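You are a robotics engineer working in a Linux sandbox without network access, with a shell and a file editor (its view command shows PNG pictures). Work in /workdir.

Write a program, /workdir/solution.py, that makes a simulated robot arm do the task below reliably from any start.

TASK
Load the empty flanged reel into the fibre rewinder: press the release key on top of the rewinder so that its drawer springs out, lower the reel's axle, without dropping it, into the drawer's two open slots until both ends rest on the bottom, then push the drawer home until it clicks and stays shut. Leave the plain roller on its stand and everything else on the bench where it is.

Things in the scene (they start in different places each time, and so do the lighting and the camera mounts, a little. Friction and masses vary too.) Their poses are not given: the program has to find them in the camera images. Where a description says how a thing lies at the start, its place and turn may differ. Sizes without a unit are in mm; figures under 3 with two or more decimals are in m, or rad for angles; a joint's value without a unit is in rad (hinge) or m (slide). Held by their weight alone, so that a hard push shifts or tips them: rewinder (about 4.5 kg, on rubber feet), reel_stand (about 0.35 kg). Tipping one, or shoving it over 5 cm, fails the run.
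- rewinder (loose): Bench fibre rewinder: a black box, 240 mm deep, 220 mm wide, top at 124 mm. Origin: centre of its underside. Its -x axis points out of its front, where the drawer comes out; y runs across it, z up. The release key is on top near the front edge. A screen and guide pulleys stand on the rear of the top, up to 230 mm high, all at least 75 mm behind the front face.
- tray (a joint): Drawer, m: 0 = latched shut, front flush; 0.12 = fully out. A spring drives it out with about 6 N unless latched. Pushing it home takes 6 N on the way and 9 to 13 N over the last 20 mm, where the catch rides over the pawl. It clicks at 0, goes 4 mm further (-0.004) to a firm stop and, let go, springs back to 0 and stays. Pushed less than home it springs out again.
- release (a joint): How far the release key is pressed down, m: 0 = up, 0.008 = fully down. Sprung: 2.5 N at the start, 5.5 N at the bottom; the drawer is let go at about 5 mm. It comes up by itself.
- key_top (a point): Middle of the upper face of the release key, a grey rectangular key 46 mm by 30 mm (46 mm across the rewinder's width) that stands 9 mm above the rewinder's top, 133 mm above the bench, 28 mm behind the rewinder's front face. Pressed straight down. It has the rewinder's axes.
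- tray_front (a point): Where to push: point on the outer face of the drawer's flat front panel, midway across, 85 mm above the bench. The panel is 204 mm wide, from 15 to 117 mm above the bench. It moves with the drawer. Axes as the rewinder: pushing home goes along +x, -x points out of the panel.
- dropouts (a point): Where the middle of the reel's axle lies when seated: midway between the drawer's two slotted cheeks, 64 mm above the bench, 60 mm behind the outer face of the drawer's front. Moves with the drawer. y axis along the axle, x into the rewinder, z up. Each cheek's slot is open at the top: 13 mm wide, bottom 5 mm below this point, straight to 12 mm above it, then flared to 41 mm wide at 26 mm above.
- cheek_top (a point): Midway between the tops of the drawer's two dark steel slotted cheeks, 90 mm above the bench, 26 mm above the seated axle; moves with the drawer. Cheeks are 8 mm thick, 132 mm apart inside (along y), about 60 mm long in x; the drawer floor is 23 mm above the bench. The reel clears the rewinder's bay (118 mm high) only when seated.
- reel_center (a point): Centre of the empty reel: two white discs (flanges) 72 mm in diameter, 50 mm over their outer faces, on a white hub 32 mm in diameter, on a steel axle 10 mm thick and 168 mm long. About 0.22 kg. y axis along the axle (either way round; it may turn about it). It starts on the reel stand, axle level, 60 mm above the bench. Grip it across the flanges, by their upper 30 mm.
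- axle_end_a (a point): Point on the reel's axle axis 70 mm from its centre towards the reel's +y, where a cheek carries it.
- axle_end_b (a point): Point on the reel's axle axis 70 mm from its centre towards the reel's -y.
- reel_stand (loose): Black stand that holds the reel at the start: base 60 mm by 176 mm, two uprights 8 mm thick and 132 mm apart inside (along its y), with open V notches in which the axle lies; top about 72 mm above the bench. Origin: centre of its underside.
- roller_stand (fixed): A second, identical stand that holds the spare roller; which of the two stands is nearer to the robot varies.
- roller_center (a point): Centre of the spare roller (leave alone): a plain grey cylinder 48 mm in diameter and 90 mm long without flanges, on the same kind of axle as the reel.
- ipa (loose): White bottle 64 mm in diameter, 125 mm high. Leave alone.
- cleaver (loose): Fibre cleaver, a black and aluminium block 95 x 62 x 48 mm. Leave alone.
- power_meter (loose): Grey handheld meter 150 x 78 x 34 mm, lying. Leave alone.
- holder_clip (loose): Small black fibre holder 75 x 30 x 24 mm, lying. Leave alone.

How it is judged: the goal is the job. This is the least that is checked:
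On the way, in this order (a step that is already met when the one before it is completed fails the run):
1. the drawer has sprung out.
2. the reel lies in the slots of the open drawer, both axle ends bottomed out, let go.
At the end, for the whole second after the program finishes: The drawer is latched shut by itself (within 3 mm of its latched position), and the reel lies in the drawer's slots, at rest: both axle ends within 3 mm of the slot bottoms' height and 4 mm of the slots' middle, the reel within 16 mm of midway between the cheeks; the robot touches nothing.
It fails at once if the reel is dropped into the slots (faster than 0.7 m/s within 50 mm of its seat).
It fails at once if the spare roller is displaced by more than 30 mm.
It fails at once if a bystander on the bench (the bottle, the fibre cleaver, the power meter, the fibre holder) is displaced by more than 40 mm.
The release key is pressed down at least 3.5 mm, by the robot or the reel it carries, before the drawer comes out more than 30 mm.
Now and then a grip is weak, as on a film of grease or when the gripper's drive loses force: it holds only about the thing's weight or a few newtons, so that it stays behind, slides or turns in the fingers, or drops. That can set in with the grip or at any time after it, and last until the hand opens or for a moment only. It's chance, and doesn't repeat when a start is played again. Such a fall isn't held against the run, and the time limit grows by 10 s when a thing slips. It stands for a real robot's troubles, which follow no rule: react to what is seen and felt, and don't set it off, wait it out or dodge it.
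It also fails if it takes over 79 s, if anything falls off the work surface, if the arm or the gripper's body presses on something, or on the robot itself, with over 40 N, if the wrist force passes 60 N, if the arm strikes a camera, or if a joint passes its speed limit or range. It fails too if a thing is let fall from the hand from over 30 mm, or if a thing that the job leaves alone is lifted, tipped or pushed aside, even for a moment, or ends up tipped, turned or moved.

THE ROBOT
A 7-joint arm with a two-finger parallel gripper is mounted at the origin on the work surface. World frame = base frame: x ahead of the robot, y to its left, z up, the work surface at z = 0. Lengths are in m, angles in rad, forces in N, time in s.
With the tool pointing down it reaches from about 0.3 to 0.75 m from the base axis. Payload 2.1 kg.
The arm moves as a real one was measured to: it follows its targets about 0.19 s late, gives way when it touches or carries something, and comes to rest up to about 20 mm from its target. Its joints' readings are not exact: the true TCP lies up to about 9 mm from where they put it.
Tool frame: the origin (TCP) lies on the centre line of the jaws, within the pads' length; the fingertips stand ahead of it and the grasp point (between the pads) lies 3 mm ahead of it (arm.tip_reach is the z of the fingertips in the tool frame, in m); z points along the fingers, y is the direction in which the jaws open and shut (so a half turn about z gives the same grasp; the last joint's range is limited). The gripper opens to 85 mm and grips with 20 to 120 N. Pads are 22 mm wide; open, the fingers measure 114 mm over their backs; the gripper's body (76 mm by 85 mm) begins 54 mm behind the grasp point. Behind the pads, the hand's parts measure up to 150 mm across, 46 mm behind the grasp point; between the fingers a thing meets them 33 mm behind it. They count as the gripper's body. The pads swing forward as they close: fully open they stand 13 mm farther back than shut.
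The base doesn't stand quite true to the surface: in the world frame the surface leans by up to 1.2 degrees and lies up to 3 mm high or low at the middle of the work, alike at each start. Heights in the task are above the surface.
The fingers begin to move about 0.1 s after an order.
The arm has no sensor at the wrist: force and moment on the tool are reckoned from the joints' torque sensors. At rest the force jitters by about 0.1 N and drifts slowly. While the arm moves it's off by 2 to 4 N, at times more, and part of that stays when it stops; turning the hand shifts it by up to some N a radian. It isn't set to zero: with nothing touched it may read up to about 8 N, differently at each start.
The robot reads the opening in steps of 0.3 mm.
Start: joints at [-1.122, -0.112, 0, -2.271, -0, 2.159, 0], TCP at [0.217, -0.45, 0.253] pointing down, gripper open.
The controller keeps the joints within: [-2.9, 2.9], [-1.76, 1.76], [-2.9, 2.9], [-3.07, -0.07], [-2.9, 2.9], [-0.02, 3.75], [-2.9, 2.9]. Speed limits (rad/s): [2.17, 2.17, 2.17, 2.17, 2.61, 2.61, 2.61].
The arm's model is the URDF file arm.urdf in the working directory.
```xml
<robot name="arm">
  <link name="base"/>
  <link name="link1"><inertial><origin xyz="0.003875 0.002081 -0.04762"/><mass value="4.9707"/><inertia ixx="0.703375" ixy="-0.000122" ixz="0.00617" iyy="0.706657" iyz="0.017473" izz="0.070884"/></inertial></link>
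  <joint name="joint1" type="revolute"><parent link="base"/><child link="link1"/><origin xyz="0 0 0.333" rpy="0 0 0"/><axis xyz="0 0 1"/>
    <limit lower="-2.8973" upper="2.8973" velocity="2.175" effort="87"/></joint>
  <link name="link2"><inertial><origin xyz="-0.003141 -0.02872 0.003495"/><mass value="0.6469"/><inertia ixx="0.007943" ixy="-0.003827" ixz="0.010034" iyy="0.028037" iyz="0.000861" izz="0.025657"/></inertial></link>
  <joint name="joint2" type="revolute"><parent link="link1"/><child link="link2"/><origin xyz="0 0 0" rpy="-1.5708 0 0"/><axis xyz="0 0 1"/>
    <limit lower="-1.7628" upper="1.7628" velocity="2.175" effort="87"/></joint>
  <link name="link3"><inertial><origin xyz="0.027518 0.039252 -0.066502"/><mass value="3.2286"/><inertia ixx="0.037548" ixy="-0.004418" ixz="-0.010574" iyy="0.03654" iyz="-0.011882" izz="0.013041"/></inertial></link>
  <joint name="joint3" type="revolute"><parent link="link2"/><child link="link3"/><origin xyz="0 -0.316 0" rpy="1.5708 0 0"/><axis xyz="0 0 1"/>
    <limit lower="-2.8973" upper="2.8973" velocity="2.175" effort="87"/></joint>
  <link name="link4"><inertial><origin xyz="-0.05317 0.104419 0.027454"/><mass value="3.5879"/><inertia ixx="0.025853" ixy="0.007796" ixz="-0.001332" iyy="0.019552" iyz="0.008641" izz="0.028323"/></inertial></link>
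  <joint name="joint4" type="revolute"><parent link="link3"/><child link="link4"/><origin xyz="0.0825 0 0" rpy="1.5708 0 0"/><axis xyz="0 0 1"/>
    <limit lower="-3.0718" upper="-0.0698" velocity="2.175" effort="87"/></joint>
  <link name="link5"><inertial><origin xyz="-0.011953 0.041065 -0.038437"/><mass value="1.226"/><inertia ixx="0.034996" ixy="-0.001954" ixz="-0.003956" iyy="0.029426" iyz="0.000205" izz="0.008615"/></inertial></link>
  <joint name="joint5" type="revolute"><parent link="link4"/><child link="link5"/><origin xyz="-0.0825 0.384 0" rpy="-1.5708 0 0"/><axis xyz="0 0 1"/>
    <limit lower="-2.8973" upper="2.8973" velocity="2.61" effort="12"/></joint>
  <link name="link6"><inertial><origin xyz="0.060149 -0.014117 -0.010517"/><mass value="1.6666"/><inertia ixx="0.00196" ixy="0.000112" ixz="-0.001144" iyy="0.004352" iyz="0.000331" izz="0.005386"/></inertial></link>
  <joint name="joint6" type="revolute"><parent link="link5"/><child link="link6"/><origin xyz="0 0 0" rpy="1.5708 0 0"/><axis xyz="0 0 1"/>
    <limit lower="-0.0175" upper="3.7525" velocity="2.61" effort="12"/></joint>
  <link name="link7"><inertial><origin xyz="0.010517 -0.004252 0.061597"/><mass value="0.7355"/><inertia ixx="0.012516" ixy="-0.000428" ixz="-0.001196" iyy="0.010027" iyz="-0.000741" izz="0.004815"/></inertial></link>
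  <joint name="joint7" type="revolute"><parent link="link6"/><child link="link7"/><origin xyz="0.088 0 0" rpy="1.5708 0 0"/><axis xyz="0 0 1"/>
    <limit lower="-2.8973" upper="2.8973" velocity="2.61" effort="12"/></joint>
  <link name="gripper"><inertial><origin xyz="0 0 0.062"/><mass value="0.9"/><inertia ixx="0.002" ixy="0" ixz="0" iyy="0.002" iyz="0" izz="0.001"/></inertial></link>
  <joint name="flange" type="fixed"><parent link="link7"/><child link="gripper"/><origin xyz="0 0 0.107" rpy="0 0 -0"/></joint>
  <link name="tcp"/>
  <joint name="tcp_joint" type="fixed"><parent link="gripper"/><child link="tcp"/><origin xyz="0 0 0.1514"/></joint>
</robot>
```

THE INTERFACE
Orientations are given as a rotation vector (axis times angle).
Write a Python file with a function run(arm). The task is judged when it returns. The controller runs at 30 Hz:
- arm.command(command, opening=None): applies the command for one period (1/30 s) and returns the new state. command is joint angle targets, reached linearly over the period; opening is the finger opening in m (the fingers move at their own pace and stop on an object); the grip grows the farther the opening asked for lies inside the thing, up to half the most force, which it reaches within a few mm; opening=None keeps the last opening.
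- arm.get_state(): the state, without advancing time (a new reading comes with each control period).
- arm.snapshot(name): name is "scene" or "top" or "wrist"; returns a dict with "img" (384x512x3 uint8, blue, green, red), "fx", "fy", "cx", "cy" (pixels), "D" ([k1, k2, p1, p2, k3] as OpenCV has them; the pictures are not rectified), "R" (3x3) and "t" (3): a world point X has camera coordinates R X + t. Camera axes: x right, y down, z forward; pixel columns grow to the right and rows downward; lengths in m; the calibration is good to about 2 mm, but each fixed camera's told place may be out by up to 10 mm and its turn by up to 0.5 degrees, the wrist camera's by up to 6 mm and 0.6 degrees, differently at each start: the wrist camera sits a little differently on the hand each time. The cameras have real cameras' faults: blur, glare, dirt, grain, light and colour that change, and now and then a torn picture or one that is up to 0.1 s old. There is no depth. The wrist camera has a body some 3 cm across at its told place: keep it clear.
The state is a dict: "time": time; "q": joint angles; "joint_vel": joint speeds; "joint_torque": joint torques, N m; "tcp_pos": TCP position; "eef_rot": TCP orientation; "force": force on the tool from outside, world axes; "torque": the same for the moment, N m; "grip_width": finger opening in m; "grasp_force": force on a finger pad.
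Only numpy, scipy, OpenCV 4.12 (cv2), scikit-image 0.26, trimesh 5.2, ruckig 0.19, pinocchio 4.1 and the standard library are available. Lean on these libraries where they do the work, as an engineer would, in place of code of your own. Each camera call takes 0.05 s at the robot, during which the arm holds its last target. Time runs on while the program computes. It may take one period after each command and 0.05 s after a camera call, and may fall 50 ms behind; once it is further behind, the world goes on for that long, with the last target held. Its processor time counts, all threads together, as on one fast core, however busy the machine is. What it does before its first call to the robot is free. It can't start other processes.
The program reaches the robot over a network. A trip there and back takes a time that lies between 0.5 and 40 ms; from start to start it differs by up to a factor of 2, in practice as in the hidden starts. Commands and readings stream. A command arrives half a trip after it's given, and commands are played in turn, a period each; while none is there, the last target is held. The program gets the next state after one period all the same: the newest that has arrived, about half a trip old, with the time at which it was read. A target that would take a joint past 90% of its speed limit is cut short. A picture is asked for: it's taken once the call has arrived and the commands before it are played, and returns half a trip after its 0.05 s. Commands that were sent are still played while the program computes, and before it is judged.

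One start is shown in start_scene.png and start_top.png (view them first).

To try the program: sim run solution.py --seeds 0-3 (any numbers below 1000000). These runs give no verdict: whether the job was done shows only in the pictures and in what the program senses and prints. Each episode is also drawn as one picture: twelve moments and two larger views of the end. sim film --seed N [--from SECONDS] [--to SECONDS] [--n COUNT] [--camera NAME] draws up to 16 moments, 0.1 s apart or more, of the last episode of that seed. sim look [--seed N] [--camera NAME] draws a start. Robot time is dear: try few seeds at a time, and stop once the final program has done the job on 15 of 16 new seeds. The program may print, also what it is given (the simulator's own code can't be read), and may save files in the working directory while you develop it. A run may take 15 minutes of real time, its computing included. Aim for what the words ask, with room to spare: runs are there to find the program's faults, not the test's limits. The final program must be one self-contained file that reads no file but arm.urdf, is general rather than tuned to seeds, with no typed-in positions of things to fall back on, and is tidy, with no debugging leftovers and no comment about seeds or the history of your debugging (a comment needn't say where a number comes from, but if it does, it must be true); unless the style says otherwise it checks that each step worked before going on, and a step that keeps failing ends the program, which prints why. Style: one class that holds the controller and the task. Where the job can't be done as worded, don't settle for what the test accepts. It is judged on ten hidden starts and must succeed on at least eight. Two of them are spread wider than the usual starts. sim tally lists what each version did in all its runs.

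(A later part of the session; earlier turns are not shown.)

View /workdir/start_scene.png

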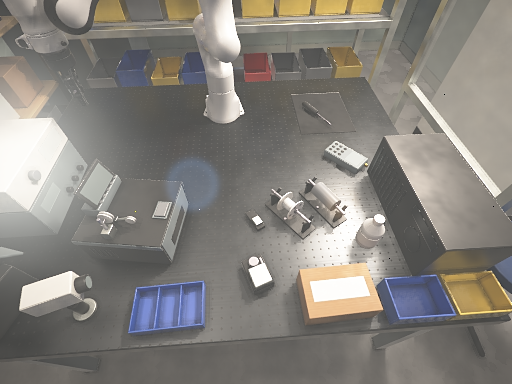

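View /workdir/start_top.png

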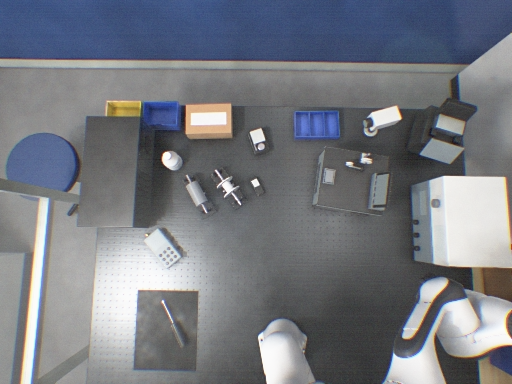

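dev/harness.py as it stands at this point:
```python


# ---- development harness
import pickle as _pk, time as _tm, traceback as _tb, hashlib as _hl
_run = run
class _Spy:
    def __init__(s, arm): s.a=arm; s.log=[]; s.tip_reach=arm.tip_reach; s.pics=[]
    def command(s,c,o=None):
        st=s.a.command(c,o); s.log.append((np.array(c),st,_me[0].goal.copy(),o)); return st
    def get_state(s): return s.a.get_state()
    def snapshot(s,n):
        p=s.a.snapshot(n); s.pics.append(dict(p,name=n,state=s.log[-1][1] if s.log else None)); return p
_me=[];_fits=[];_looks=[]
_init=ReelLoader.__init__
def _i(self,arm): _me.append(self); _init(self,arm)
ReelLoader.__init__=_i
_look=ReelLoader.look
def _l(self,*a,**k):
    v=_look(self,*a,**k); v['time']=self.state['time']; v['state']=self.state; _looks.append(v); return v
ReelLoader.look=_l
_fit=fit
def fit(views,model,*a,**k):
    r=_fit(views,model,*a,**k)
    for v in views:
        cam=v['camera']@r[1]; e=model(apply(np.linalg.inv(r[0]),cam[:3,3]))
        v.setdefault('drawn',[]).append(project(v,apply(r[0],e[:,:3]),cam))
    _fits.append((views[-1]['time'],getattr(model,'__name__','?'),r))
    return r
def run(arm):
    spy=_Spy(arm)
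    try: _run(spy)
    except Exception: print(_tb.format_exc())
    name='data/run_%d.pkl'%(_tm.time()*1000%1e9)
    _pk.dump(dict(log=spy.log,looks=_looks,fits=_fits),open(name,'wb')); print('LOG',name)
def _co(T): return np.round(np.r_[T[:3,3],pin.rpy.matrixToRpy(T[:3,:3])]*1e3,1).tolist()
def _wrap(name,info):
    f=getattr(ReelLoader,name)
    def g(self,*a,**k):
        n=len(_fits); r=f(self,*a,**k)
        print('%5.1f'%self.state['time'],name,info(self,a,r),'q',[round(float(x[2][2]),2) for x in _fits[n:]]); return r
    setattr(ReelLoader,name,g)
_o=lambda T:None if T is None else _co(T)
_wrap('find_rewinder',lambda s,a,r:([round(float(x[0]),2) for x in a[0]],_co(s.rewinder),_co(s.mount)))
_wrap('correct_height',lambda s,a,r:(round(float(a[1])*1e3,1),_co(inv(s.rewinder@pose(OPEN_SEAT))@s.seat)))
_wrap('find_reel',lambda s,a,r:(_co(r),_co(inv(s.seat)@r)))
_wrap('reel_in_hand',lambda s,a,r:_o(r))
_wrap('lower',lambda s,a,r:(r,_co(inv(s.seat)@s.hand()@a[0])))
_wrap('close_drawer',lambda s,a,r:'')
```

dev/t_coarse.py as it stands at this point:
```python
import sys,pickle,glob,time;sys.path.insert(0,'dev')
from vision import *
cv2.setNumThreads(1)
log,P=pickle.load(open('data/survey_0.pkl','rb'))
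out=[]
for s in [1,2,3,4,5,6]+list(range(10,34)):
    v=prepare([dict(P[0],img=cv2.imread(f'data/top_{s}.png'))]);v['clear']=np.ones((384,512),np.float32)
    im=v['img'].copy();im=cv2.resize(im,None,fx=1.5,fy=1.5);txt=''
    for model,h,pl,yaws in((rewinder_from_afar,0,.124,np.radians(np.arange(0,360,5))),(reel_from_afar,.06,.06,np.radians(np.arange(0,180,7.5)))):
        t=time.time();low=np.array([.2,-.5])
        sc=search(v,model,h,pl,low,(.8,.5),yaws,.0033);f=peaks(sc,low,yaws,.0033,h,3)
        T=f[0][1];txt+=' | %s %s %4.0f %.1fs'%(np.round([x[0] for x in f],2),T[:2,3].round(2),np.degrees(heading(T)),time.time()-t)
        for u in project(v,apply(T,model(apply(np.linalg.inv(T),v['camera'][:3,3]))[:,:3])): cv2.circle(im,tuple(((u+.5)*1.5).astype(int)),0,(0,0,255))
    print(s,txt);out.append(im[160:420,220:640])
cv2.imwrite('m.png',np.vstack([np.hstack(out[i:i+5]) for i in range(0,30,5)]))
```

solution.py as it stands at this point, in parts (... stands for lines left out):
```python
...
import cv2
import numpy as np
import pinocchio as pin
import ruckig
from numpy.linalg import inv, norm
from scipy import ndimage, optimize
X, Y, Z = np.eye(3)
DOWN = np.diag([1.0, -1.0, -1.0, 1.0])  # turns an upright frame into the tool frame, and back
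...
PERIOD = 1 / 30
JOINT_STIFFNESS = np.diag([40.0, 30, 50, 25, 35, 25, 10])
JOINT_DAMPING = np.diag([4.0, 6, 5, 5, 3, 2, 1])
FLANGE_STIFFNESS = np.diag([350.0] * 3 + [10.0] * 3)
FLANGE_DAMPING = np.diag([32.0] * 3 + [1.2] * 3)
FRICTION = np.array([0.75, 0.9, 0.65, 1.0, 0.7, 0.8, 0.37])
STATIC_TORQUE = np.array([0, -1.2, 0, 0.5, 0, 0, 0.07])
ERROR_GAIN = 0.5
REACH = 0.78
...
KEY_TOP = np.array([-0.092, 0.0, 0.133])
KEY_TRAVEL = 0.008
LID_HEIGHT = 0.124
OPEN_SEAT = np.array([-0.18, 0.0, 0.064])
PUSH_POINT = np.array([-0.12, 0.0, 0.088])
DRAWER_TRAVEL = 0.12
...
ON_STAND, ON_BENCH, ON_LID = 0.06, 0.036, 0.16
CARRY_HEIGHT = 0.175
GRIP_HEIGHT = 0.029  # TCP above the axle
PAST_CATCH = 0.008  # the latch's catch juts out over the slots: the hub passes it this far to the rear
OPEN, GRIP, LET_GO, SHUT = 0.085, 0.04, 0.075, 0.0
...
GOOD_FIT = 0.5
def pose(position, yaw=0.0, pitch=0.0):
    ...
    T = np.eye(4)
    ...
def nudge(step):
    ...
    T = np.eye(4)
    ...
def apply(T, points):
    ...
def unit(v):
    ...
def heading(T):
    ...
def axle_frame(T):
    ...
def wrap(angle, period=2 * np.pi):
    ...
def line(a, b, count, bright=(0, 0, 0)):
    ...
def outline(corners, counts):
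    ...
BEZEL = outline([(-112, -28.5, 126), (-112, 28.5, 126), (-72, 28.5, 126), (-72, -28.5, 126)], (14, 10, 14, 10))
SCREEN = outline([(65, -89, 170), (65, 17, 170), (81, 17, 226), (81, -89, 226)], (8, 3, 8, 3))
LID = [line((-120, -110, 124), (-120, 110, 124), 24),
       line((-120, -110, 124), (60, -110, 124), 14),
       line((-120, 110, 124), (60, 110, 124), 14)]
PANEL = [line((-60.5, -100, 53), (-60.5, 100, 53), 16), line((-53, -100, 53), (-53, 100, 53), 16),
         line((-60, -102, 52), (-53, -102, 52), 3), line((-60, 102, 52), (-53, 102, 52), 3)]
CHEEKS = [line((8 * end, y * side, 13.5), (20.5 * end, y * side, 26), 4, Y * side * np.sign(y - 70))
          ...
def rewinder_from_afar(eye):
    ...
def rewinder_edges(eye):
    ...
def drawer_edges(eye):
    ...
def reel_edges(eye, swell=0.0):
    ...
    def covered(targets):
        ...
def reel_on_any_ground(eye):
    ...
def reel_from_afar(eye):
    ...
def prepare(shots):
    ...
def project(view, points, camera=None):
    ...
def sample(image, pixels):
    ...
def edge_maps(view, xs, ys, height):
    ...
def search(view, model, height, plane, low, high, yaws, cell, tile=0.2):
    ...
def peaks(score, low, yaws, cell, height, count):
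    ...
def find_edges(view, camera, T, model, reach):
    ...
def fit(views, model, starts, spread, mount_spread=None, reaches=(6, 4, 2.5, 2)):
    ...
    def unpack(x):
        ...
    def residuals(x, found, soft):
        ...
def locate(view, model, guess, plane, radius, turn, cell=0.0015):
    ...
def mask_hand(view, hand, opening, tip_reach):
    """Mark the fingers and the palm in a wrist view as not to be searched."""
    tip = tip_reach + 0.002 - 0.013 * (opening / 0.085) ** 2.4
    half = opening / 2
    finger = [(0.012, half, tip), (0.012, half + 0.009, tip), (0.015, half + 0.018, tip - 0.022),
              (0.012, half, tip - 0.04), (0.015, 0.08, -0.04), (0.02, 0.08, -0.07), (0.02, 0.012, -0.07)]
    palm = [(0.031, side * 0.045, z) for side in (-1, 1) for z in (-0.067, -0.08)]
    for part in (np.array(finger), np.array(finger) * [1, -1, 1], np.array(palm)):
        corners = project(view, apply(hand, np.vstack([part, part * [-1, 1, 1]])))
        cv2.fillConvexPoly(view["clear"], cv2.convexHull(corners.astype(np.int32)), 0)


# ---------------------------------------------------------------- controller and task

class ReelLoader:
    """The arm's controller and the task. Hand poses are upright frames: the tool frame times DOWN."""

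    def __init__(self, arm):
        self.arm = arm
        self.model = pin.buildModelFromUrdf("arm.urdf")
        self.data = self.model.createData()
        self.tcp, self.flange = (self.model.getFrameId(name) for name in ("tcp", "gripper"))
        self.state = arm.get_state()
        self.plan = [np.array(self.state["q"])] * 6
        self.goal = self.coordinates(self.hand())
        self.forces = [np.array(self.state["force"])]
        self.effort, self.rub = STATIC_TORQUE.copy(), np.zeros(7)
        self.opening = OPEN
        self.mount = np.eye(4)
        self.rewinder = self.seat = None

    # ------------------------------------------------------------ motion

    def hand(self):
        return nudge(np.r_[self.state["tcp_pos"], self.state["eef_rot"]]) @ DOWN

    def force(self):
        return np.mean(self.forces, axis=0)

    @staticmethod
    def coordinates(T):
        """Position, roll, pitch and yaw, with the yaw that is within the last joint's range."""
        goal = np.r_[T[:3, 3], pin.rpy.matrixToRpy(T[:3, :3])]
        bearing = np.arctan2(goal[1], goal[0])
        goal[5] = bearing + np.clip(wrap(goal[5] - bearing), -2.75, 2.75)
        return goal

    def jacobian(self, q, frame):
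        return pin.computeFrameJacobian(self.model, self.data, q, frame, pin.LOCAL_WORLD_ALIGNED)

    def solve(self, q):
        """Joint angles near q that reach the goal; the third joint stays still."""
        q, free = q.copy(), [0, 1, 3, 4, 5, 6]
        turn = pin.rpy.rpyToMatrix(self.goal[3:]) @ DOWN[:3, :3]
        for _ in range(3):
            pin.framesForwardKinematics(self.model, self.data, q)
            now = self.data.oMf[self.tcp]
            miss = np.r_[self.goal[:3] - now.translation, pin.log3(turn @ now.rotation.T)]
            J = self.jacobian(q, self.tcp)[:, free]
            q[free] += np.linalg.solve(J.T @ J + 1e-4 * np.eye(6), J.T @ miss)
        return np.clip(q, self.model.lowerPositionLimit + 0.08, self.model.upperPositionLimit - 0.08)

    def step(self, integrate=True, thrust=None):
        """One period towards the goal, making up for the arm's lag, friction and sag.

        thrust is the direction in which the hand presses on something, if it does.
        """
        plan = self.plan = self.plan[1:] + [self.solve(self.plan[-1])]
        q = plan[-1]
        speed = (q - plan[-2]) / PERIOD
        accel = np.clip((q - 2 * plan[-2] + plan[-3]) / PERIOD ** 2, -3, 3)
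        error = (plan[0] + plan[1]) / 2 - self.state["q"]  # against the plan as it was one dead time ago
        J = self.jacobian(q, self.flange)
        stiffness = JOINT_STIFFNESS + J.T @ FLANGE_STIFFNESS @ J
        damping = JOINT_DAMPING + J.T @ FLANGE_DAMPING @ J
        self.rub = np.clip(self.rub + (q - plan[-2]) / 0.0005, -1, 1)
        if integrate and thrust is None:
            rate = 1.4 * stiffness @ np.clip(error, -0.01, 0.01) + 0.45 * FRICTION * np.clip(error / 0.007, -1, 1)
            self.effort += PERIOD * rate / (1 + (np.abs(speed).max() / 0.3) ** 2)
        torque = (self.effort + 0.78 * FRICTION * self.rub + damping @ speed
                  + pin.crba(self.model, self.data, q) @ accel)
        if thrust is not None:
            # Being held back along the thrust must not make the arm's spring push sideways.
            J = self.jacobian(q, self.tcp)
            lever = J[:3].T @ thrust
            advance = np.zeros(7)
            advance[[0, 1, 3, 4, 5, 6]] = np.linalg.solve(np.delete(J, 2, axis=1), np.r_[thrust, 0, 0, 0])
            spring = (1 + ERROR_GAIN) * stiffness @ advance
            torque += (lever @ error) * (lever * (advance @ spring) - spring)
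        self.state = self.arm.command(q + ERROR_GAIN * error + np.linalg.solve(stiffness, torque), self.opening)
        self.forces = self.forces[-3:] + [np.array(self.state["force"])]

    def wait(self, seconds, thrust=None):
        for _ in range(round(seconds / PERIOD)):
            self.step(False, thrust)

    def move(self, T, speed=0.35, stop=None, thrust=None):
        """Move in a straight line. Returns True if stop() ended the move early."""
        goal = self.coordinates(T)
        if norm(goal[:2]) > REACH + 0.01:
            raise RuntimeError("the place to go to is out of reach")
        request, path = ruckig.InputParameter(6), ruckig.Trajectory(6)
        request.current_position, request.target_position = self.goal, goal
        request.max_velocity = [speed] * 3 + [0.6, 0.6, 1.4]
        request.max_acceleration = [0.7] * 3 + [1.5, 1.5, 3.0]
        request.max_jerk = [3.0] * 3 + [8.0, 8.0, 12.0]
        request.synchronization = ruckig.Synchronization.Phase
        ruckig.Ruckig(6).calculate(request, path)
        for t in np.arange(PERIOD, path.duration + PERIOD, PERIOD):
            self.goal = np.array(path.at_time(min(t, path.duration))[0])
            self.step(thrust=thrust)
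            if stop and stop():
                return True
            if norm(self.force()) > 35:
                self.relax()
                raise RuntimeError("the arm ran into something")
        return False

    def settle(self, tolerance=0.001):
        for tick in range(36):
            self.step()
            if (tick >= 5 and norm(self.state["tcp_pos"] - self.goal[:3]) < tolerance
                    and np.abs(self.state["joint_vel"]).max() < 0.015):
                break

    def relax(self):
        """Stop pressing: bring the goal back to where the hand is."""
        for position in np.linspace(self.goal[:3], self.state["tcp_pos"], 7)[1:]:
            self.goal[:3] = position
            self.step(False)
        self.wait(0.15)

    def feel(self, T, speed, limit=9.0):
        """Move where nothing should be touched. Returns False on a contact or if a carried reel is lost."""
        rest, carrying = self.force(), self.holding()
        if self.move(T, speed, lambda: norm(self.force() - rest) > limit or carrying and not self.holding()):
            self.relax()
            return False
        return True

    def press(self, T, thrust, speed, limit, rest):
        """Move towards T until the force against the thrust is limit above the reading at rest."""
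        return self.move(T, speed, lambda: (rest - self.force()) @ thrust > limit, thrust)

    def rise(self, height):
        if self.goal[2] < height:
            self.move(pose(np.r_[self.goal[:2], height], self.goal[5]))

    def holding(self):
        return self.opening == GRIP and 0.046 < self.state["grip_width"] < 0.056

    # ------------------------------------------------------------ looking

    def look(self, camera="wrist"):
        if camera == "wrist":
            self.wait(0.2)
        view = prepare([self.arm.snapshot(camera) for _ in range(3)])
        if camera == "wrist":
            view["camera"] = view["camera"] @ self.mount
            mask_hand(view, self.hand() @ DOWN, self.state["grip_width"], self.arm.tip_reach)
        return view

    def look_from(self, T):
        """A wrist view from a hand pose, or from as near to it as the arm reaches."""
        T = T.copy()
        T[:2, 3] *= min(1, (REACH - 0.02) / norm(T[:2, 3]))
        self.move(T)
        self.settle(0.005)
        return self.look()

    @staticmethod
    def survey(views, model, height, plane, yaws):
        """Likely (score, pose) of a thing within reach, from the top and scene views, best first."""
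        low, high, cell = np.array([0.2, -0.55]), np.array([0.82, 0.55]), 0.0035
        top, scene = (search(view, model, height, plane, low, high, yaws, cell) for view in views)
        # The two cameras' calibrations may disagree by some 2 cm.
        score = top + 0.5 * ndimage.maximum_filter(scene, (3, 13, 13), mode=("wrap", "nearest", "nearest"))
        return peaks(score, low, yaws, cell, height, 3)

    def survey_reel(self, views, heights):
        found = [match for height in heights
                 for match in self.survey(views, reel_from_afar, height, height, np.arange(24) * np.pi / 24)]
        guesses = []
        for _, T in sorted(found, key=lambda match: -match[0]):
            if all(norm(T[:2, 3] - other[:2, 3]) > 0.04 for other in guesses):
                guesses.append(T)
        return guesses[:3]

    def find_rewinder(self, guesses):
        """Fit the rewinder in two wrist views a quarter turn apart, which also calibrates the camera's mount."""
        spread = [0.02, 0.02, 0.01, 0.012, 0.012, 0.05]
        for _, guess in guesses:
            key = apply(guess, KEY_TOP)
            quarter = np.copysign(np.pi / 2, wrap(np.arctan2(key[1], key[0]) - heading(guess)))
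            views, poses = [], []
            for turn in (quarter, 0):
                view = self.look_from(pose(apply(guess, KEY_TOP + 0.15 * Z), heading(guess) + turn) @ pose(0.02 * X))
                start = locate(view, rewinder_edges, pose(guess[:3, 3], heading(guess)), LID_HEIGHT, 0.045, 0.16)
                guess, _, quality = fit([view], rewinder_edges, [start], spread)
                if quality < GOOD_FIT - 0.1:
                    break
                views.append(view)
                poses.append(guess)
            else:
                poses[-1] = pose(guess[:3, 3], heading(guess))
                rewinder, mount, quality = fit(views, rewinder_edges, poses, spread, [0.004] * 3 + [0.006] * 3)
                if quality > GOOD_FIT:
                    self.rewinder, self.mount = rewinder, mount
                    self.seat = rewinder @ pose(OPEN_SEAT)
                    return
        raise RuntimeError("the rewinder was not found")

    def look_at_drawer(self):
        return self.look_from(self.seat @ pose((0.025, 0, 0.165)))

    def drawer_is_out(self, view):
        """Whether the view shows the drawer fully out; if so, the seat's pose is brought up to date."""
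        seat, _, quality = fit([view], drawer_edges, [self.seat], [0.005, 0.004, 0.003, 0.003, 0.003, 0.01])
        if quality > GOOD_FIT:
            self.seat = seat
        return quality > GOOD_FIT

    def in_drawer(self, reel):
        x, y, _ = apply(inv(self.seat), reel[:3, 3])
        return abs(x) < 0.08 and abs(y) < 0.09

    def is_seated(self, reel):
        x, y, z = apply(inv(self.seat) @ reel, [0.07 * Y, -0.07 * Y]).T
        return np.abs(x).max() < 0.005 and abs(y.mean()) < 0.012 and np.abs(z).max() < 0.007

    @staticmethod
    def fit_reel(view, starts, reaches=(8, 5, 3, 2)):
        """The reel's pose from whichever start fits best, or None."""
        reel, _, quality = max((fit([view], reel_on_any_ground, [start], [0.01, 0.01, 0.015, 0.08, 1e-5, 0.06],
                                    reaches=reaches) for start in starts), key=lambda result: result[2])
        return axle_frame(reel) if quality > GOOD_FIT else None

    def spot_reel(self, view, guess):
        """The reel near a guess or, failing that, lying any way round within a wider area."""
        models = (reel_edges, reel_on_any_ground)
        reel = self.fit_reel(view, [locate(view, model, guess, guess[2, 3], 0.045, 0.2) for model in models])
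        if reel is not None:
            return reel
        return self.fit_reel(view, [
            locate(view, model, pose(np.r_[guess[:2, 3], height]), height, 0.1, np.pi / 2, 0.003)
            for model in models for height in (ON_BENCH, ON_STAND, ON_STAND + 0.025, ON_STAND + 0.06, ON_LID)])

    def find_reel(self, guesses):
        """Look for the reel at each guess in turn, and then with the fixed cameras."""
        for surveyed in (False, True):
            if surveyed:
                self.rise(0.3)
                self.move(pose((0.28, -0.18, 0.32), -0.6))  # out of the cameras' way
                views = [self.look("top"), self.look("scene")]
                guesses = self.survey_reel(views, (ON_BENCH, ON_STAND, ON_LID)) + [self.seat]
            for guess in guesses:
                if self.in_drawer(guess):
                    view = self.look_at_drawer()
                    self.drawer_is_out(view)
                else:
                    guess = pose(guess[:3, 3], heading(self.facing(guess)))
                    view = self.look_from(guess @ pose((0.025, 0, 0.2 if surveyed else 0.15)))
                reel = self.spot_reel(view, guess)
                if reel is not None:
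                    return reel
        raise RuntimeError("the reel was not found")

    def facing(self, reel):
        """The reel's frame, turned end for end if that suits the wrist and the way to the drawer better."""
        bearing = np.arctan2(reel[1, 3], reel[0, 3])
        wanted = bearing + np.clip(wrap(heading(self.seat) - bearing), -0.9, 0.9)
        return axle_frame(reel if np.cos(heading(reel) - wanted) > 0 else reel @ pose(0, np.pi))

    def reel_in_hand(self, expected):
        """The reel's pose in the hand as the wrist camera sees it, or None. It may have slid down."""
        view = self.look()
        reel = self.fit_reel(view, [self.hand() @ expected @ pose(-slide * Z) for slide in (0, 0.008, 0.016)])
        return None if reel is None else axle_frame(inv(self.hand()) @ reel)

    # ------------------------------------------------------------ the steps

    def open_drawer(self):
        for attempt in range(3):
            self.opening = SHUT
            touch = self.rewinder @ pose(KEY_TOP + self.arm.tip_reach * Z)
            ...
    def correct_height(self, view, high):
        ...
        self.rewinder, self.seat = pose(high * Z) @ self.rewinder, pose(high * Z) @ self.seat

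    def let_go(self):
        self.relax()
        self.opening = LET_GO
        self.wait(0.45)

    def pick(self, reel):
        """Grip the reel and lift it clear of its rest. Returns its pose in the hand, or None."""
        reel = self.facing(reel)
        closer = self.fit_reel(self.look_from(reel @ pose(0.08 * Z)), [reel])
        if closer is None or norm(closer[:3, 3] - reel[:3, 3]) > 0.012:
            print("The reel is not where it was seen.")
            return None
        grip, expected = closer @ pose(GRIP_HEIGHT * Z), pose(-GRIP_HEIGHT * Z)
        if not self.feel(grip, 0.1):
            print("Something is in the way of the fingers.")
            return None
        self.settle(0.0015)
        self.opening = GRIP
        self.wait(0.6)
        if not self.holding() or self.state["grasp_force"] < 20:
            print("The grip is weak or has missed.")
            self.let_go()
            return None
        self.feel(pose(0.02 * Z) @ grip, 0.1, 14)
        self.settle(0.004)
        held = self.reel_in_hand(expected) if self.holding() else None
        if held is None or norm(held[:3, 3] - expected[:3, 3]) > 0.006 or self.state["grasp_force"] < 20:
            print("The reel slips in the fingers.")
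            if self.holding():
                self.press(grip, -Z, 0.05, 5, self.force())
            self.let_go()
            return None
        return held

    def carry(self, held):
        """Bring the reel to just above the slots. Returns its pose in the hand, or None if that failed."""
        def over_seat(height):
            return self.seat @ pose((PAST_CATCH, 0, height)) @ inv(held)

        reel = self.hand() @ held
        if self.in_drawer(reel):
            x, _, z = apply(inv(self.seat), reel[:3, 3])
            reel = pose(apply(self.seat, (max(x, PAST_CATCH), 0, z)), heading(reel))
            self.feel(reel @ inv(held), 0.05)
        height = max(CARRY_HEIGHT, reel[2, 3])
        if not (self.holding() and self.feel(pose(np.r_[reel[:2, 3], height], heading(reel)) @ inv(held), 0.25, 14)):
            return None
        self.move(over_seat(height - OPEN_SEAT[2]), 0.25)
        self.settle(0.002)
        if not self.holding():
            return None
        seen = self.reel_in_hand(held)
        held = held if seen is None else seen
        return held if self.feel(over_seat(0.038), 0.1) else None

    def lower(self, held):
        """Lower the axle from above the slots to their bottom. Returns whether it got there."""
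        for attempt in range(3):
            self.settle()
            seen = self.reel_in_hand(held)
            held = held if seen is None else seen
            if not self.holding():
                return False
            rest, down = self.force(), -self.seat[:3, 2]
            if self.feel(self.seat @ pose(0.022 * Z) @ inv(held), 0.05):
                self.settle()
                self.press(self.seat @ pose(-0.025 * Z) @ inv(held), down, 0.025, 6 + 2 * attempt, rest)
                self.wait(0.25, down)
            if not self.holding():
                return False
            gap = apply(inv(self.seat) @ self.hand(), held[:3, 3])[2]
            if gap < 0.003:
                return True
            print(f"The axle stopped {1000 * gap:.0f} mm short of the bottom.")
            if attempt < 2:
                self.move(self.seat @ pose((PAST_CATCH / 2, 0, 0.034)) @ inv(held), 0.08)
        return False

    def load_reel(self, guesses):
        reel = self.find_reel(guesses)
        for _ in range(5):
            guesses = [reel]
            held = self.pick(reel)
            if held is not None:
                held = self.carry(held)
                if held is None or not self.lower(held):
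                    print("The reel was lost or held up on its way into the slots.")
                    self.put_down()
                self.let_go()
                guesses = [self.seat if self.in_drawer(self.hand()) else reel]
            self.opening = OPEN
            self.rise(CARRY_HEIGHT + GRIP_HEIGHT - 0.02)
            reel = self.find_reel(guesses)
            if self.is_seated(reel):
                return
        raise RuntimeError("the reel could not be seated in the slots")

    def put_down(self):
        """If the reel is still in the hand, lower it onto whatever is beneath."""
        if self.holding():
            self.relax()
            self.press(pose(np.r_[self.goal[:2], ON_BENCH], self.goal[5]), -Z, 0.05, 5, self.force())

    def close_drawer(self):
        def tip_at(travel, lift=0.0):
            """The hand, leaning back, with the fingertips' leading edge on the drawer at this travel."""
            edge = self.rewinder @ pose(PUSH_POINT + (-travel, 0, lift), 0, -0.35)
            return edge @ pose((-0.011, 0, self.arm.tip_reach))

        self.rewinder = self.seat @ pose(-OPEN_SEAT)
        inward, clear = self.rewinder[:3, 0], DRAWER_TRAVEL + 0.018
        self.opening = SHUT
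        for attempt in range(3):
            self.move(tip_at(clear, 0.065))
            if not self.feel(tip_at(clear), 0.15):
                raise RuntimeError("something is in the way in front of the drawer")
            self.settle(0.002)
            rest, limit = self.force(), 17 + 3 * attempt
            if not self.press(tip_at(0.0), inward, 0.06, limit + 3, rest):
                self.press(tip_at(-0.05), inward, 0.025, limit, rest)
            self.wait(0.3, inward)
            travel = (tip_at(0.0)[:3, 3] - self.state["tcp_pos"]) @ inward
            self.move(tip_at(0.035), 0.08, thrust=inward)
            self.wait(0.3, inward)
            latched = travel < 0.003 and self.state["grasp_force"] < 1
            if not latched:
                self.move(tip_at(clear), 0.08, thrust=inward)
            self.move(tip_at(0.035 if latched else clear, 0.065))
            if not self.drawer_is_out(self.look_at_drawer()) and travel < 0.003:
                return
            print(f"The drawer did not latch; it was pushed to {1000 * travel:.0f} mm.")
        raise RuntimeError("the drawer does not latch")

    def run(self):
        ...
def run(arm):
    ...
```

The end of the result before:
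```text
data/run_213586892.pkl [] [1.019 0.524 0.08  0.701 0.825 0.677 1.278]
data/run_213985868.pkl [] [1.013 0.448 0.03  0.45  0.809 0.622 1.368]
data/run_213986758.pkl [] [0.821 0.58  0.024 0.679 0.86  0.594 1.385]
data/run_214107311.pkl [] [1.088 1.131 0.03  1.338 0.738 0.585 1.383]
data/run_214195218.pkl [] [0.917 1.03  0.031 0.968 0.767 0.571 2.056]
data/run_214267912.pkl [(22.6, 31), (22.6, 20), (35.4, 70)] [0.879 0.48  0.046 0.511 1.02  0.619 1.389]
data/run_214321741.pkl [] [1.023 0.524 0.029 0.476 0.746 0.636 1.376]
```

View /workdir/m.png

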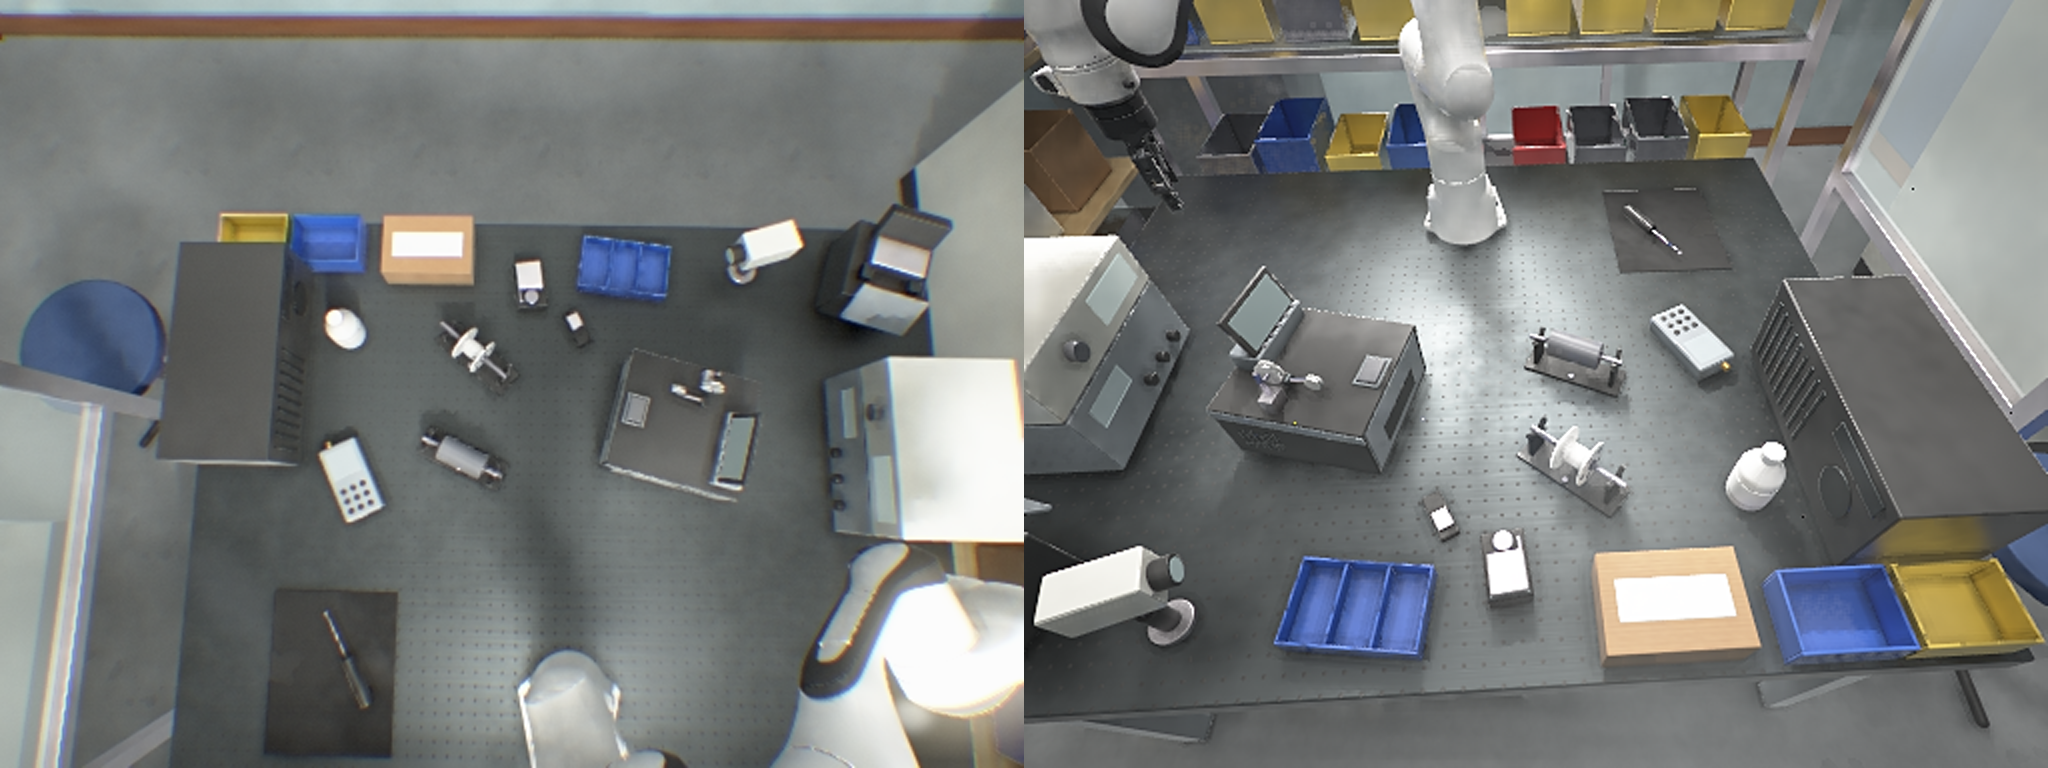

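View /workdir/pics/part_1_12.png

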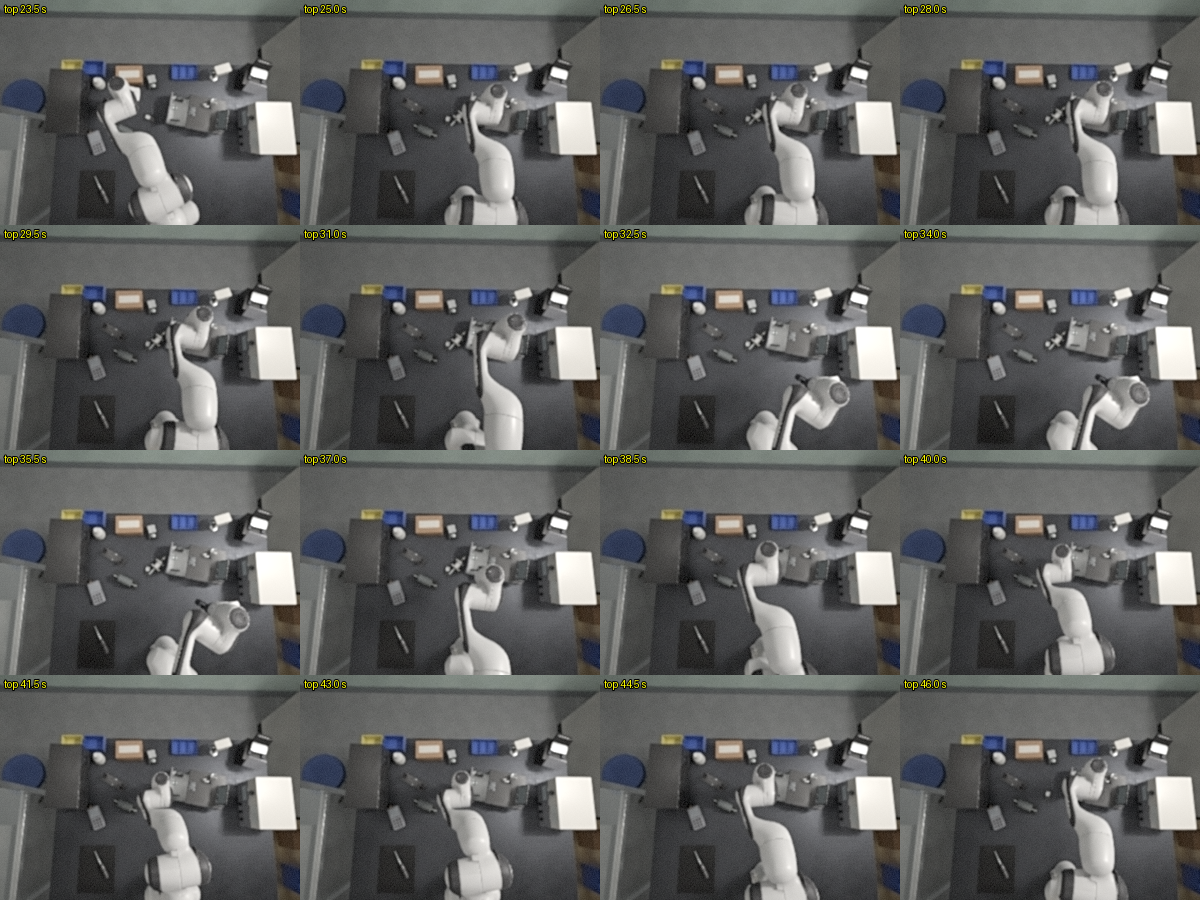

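```bash
cd /workdir; python3 - <<'E'
s=open('solution.py').read()
def between(a,b,new):
    global s
    i=s.index(a);j=s.index(b,i);s=s[:i]+new+s[j:]
def rep(a,b):
    global s
    assert s.count(a)==1,a; s=s.replace(a,b)
between('        request, path = ruckig.InputParameter(6)','    def settle(','''        planner, request, result = ruckig.Ruckig(6, PERIOD), ruckig.InputParameter(6), ruckig.OutputParameter(6)
        request.current_position, request.target_position = self.goal, goal
        request.max_velocity = [speed] * 3 + [0.6, 0.6, 1.25]
        request.max_acceleration = [0.7] * 3 + [1.5, 1.5, 3.0]
        request.max_jerk = [3.0] * 3 + [8.0, 8.0, 12.0]
        request.synchronization = ruckig.Synchronization.Phase
        status, stopped, crashed = ruckig.Result.Working, False, False
        while status == ruckig.Result.Working:
            status = planner.update(request, result)
            result.pass_to_input(request)
            self.goal = np.array(result.new_position)
            self.step(thrust=thrust)
            crashed = crashed or norm(self.force()) > 35
            if not stopped and (crashed or stop and stop()):
                stopped = True
                request.control_interface = ruckig.ControlInterface.Velocity
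                request.synchronization = ruckig.Synchronization.No
                request.max_acceleration, request.max_jerk = [1.5] * 3 + [6.0] * 3, [100.0] * 6
        if crashed:
            self.relax()
            raise RuntimeError("the arm ran into something")
        return stopped

''')
rep('''    def holding(self):
        return self.opening == GRIP and 0.046 < self.state["grip_width"] < 0.056
''','''    def holding(self):
        return self.opening == GRIP and 0.046 < self.state["grip_width"] < 0.054

    def firm(self):
        return self.holding() and self.state["grasp_force"] > 20
''')
between('    @staticmethod\n    def fit_reel','    def find_reel','''    @staticmethod
    def fit_reel(view, starts, needed=GOOD_FIT):
        """The reel's pose from whichever start fits best, or None."""
        spread = [0.01, 0.01, 0.015, 0.08, 1e-5, 0.06]
        fits = [fit([view], reel_on_any_ground, [start], spread, reaches=(8, 5, 3, 2)) for start in starts]
        reel, _, quality = max(fits, key=lambda result: result[2])
        return axle_frame(reel) if quality > needed else None

    def spot_reel(self, view, guess):
        """The reel near a guess or, failing that, lying any way round within a wider area."""
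        models = (reel_edges, reel_on_any_ground)
        reel = self.fit_reel(view, [locate(view, model, guess, guess[2, 3], 0.045, 0.2) for model in models])
        if reel is not None:
            return reel
        if self.in_drawer(guess):
            radius, heights, needed = 0.05, (0.06, 0.085, 0.125), GOOD_FIT
        else:
            models, radius, heights, needed = models[:1], 0.1, (ON_BENCH, ON_STAND), GOOD_FIT + 0.08
        starts = [locate(view, model, pose(np.r_[guess[:2, 3], height]), height, radius, np.pi / 2, 0.003)
                  for model in models for height in heights]
        return self.fit_reel(view, starts, needed)

''')
rep('''                if self.in_drawer(guess):
                    view = self.look_at_drawer()
''','''                if self.in_drawer(guess):
                    guess = self.seat
                    view = self.look_at_drawer()
''')
rep('return abs(x) < 0.08 and abs(y) < 0.09','return abs(x) < 0.06 and abs(y) < 0.09')
between('    def reel_in_hand','    # ------------------------------------------------------------ the steps','''    def reel_in_hand(self, view, expected):
        """The reel's pose in the hand as the view shows it, or None. It may have slid down."""
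        reel = self.fit_reel(view, [self.hand() @ expected @ pose(-slide * Z) for slide in (0, 0.007, 0.014)])
        return None if reel is None else axle_frame(inv(self.hand()) @ reel)

    def update_hold(self, view, held):
        seen = self.reel_in_hand(view, held)
        return held if seen is None else seen

''')
between('    def pick(','    def close_drawer','''    def pick(self, reel):
        """Grip the reel and lift it to the carrying height. Returns its pose in the hand, or None."""
        reel = self.facing(reel)
        closer = self.fit_reel(self.look_from(reel @ pose(0.08 * Z)), [reel])
        if closer is None or norm(closer[:3, 3] - reel[:3, 3]) > 0.012:
            print("The reel is not where it was seen.")
            return None
        grip, held = closer @ pose(GRIP_HEIGHT * Z), pose(-GRIP_HEIGHT * Z)
        if not self.feel(grip, 0.1):
            print("Something is in the way of the fingers.")
            return None
        self.settle(0.0015)
        self.opening = GRIP
        self.wait(0.6)
        if not self.firm():
            print("The grip is weak or has missed.")
            self.let_go()
            return None

        clear = pose(0.02 * Z) @ grip
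        if self.in_drawer(closer):
            x, _, z = apply(inv(self.seat), clear[:3, 3])
            above = apply(self.seat, (max(x, PAST_CATCH), 0, z))
            self.feel(pose(0.012 * Z) @ grip, 0.1, 14)
            clear = pose(above, heading(grip))
        high = pose(np.r_[clear[:2, 3], max(clear[2, 3], CARRY_HEIGHT + GRIP_HEIGHT)], heading(grip))
        for waypoint in (clear, high):
            lifted = self.holding() and self.feel(waypoint, 0.25, 14)
            self.settle(0.004)
            held = self.reel_in_hand(self.look(), held) if lifted and self.firm() else None
            if held is None or norm(held[:3, 3] + GRIP_HEIGHT * Z) > 0.007 or not self.firm():
                print("The reel slips in the fingers or is caught.")
                self.put_back(clear, grip)
                return None
        return held

    def put_back(self, clear, grip):
        """Set the reel down where it was gripped, if it is still in the hand, and open the fingers."""
        if self.holding() and (self.goal[2] < clear[2, 3] + 0.005 or self.feel(clear, 0.15)):
            self.press(grip, -Z, 0.05, 5, self.force())
        self.let_go()

    def place(self, held):
        """Carry the reel to the drawer and lower it until the axle bottoms out, or until the reel is lost."""
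        def over_seat(x, z):
            return self.seat @ pose((x, 0, z)) @ inv(held)

        height = self.goal[2] - GRIP_HEIGHT - self.seat[2, 3]
        for attempt in range(3):
            self.move(over_seat(PAST_CATCH, height), 0.25, lambda: not self.holding())
            self.settle(0.002)
            if not self.holding():
                break
            view = self.look()
            held = self.update_hold(view, held)
            if not self.drawer_is_out(view):
                print("The drawer is hard to see; going by where it was.")
            past_catch = self.feel(over_seat(PAST_CATCH, 0.038), 0.1)
            if past_catch:
                self.settle()
                held = self.update_hold(self.look(), held)
                rest, down = self.force(), -self.seat[:3, 2]
                if self.holding() and self.feel(over_seat(0, 0.022), 0.05):
                    self.settle()
                    self.press(over_seat(0, -0.025), down, 0.025, 6 + 2 * attempt, rest)
                    self.wait(0.25, down)
            if not self.holding():
                break
            gap = apply(inv(self.seat) @ self.hand(), held[:3, 3])[2]
            if gap < 0.003:
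                return
            print(f"The axle stopped {1000 * gap:.0f} mm short of the bottom.")
            if past_catch and gap < 0.035:
                self.move(over_seat(0, max(gap, 0.022)), 0.08)
                self.move(over_seat(PAST_CATCH, 0.038), 0.08)
        else:
            raise RuntimeError("the axle does not go down into the slots")
        print("The reel slipped out of the fingers.")

    def load_reel(self, guesses):
        reel = self.find_reel(guesses)
        for _ in range(5):
            held = self.pick(reel)
            if held is not None:
                self.place(held)
                self.let_go()
                reel = pose(np.r_[self.goal[:2], ON_BENCH], self.goal[5])
            self.opening = OPEN
            self.rise(CARRY_HEIGHT + 0.01)
            reel = self.find_reel([reel])
            if self.is_seated(reel):
                return
        raise RuntimeError("the reel could not be seated in the slots")

''')
rep('''                raise RuntimeError("something is in the way in front of the drawer")
''','''                print("Something is in the way in front of the drawer.")
                continue
''')
open('solution.py','w').write(s)
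h=open('dev/harness.py').read()
h=h.replace("_wrap('lower',lambda s,a,r:(r,_co(inv(s.seat)@s.hand()@a[0])))","_wrap('place',lambda s,a,r:_co(inv(s.seat)@s.hand()@a[0]))")
open('dev/harness.py','w').write(h)
E
python3 - <<'E'
import sys,pickle,glob
exec(open('/workdir/solution.py').read())
import os;os.chdir('/workdir')
# the roller must not pass for the reel
log,P=pickle.load(open('data/survey_0.pkl','rb'))
for p in [p for p in P if p['name']=='wrist'][4:6]:
    v=prepare([p]);v['clear'][240:]=0
    for m in (reel_edges,reel_on_any_ground):
        g=locate(v,m,pose((.44,.2,.06)),.06,.08,np.pi/2,.003);print('roller as reel',g[:2,3],fit([v],reel_on_any_ground,[g],[0.01, 0.01, 0.015, 0.08, 1e-5, 0.06],reaches=(8,5,3,2))[2])
# braking on a kinematic stand-in
class A:
    tip_reach=.022
    def __init__(s): s.m=pin.buildModelFromUrdf('arm.urdf');s.d=s.m.createData();s.q=np.array([0, -0.112, 0, -2.271, -0, 2.159, 0])
    def get_state(s):
        pin.framesForwardKinematics(s.m,s.d,s.q);T=s.d.oMf[s.m.getFrameId('tcp')]
        return dict(q=s.q,tcp_pos=T.translation.copy(),eef_rot=pin.log3(T.rotation),force=np.zeros(3))
    def command(s,c,o): s.q=r.plan[0];G.append(r.goal.copy());return s.get_state()
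G=[];r=ReelLoader(A());print(r.move(pose((.5,.4,.2),-1),.25,lambda:len(G)>25),len(G));print(np.round(np.diff(G,axis=0)[22:]*30,3))
print(r.move(pose((.5,.4,.2),-1)),r.move(pose((.5,.4,.2),-1)),r.goal)
E
```

```text
roller as reel [0.423 0.183] 0.28732118
roller as reel [0.423 0.135] 0.24144499
roller as reel [0.435 0.201] 0.28369543
roller as reel [0.42  0.177] 0.32549664
True 32
[[ 0.     0.25  -0.033 -0.    -0.    -0.625]
 [ 0.     0.25  -0.033 -0.    -0.    -0.625]
 [ 0.     0.25  -0.033 -0.    -0.    -0.625]
 [ 0.     0.235 -0.019 -0.    -0.    -0.606]
 [ 0.     0.186 -0.     0.     0.    -0.496]
 [ 0.     0.136  0.     0.     0.    -0.305]
 [ 0.     0.086  0.     0.     0.    -0.117]
 [ 0.     0.036  0.     0.     0.    -0.015]
 [ 0.     0.002  0.     0.     0.     0.   ]]
False False [ 5.00000000e-01  4.00000000e-01  2.00000000e-01  9.08147250e-22
 -3.28450453e-30 -1.00000000e+00]
```

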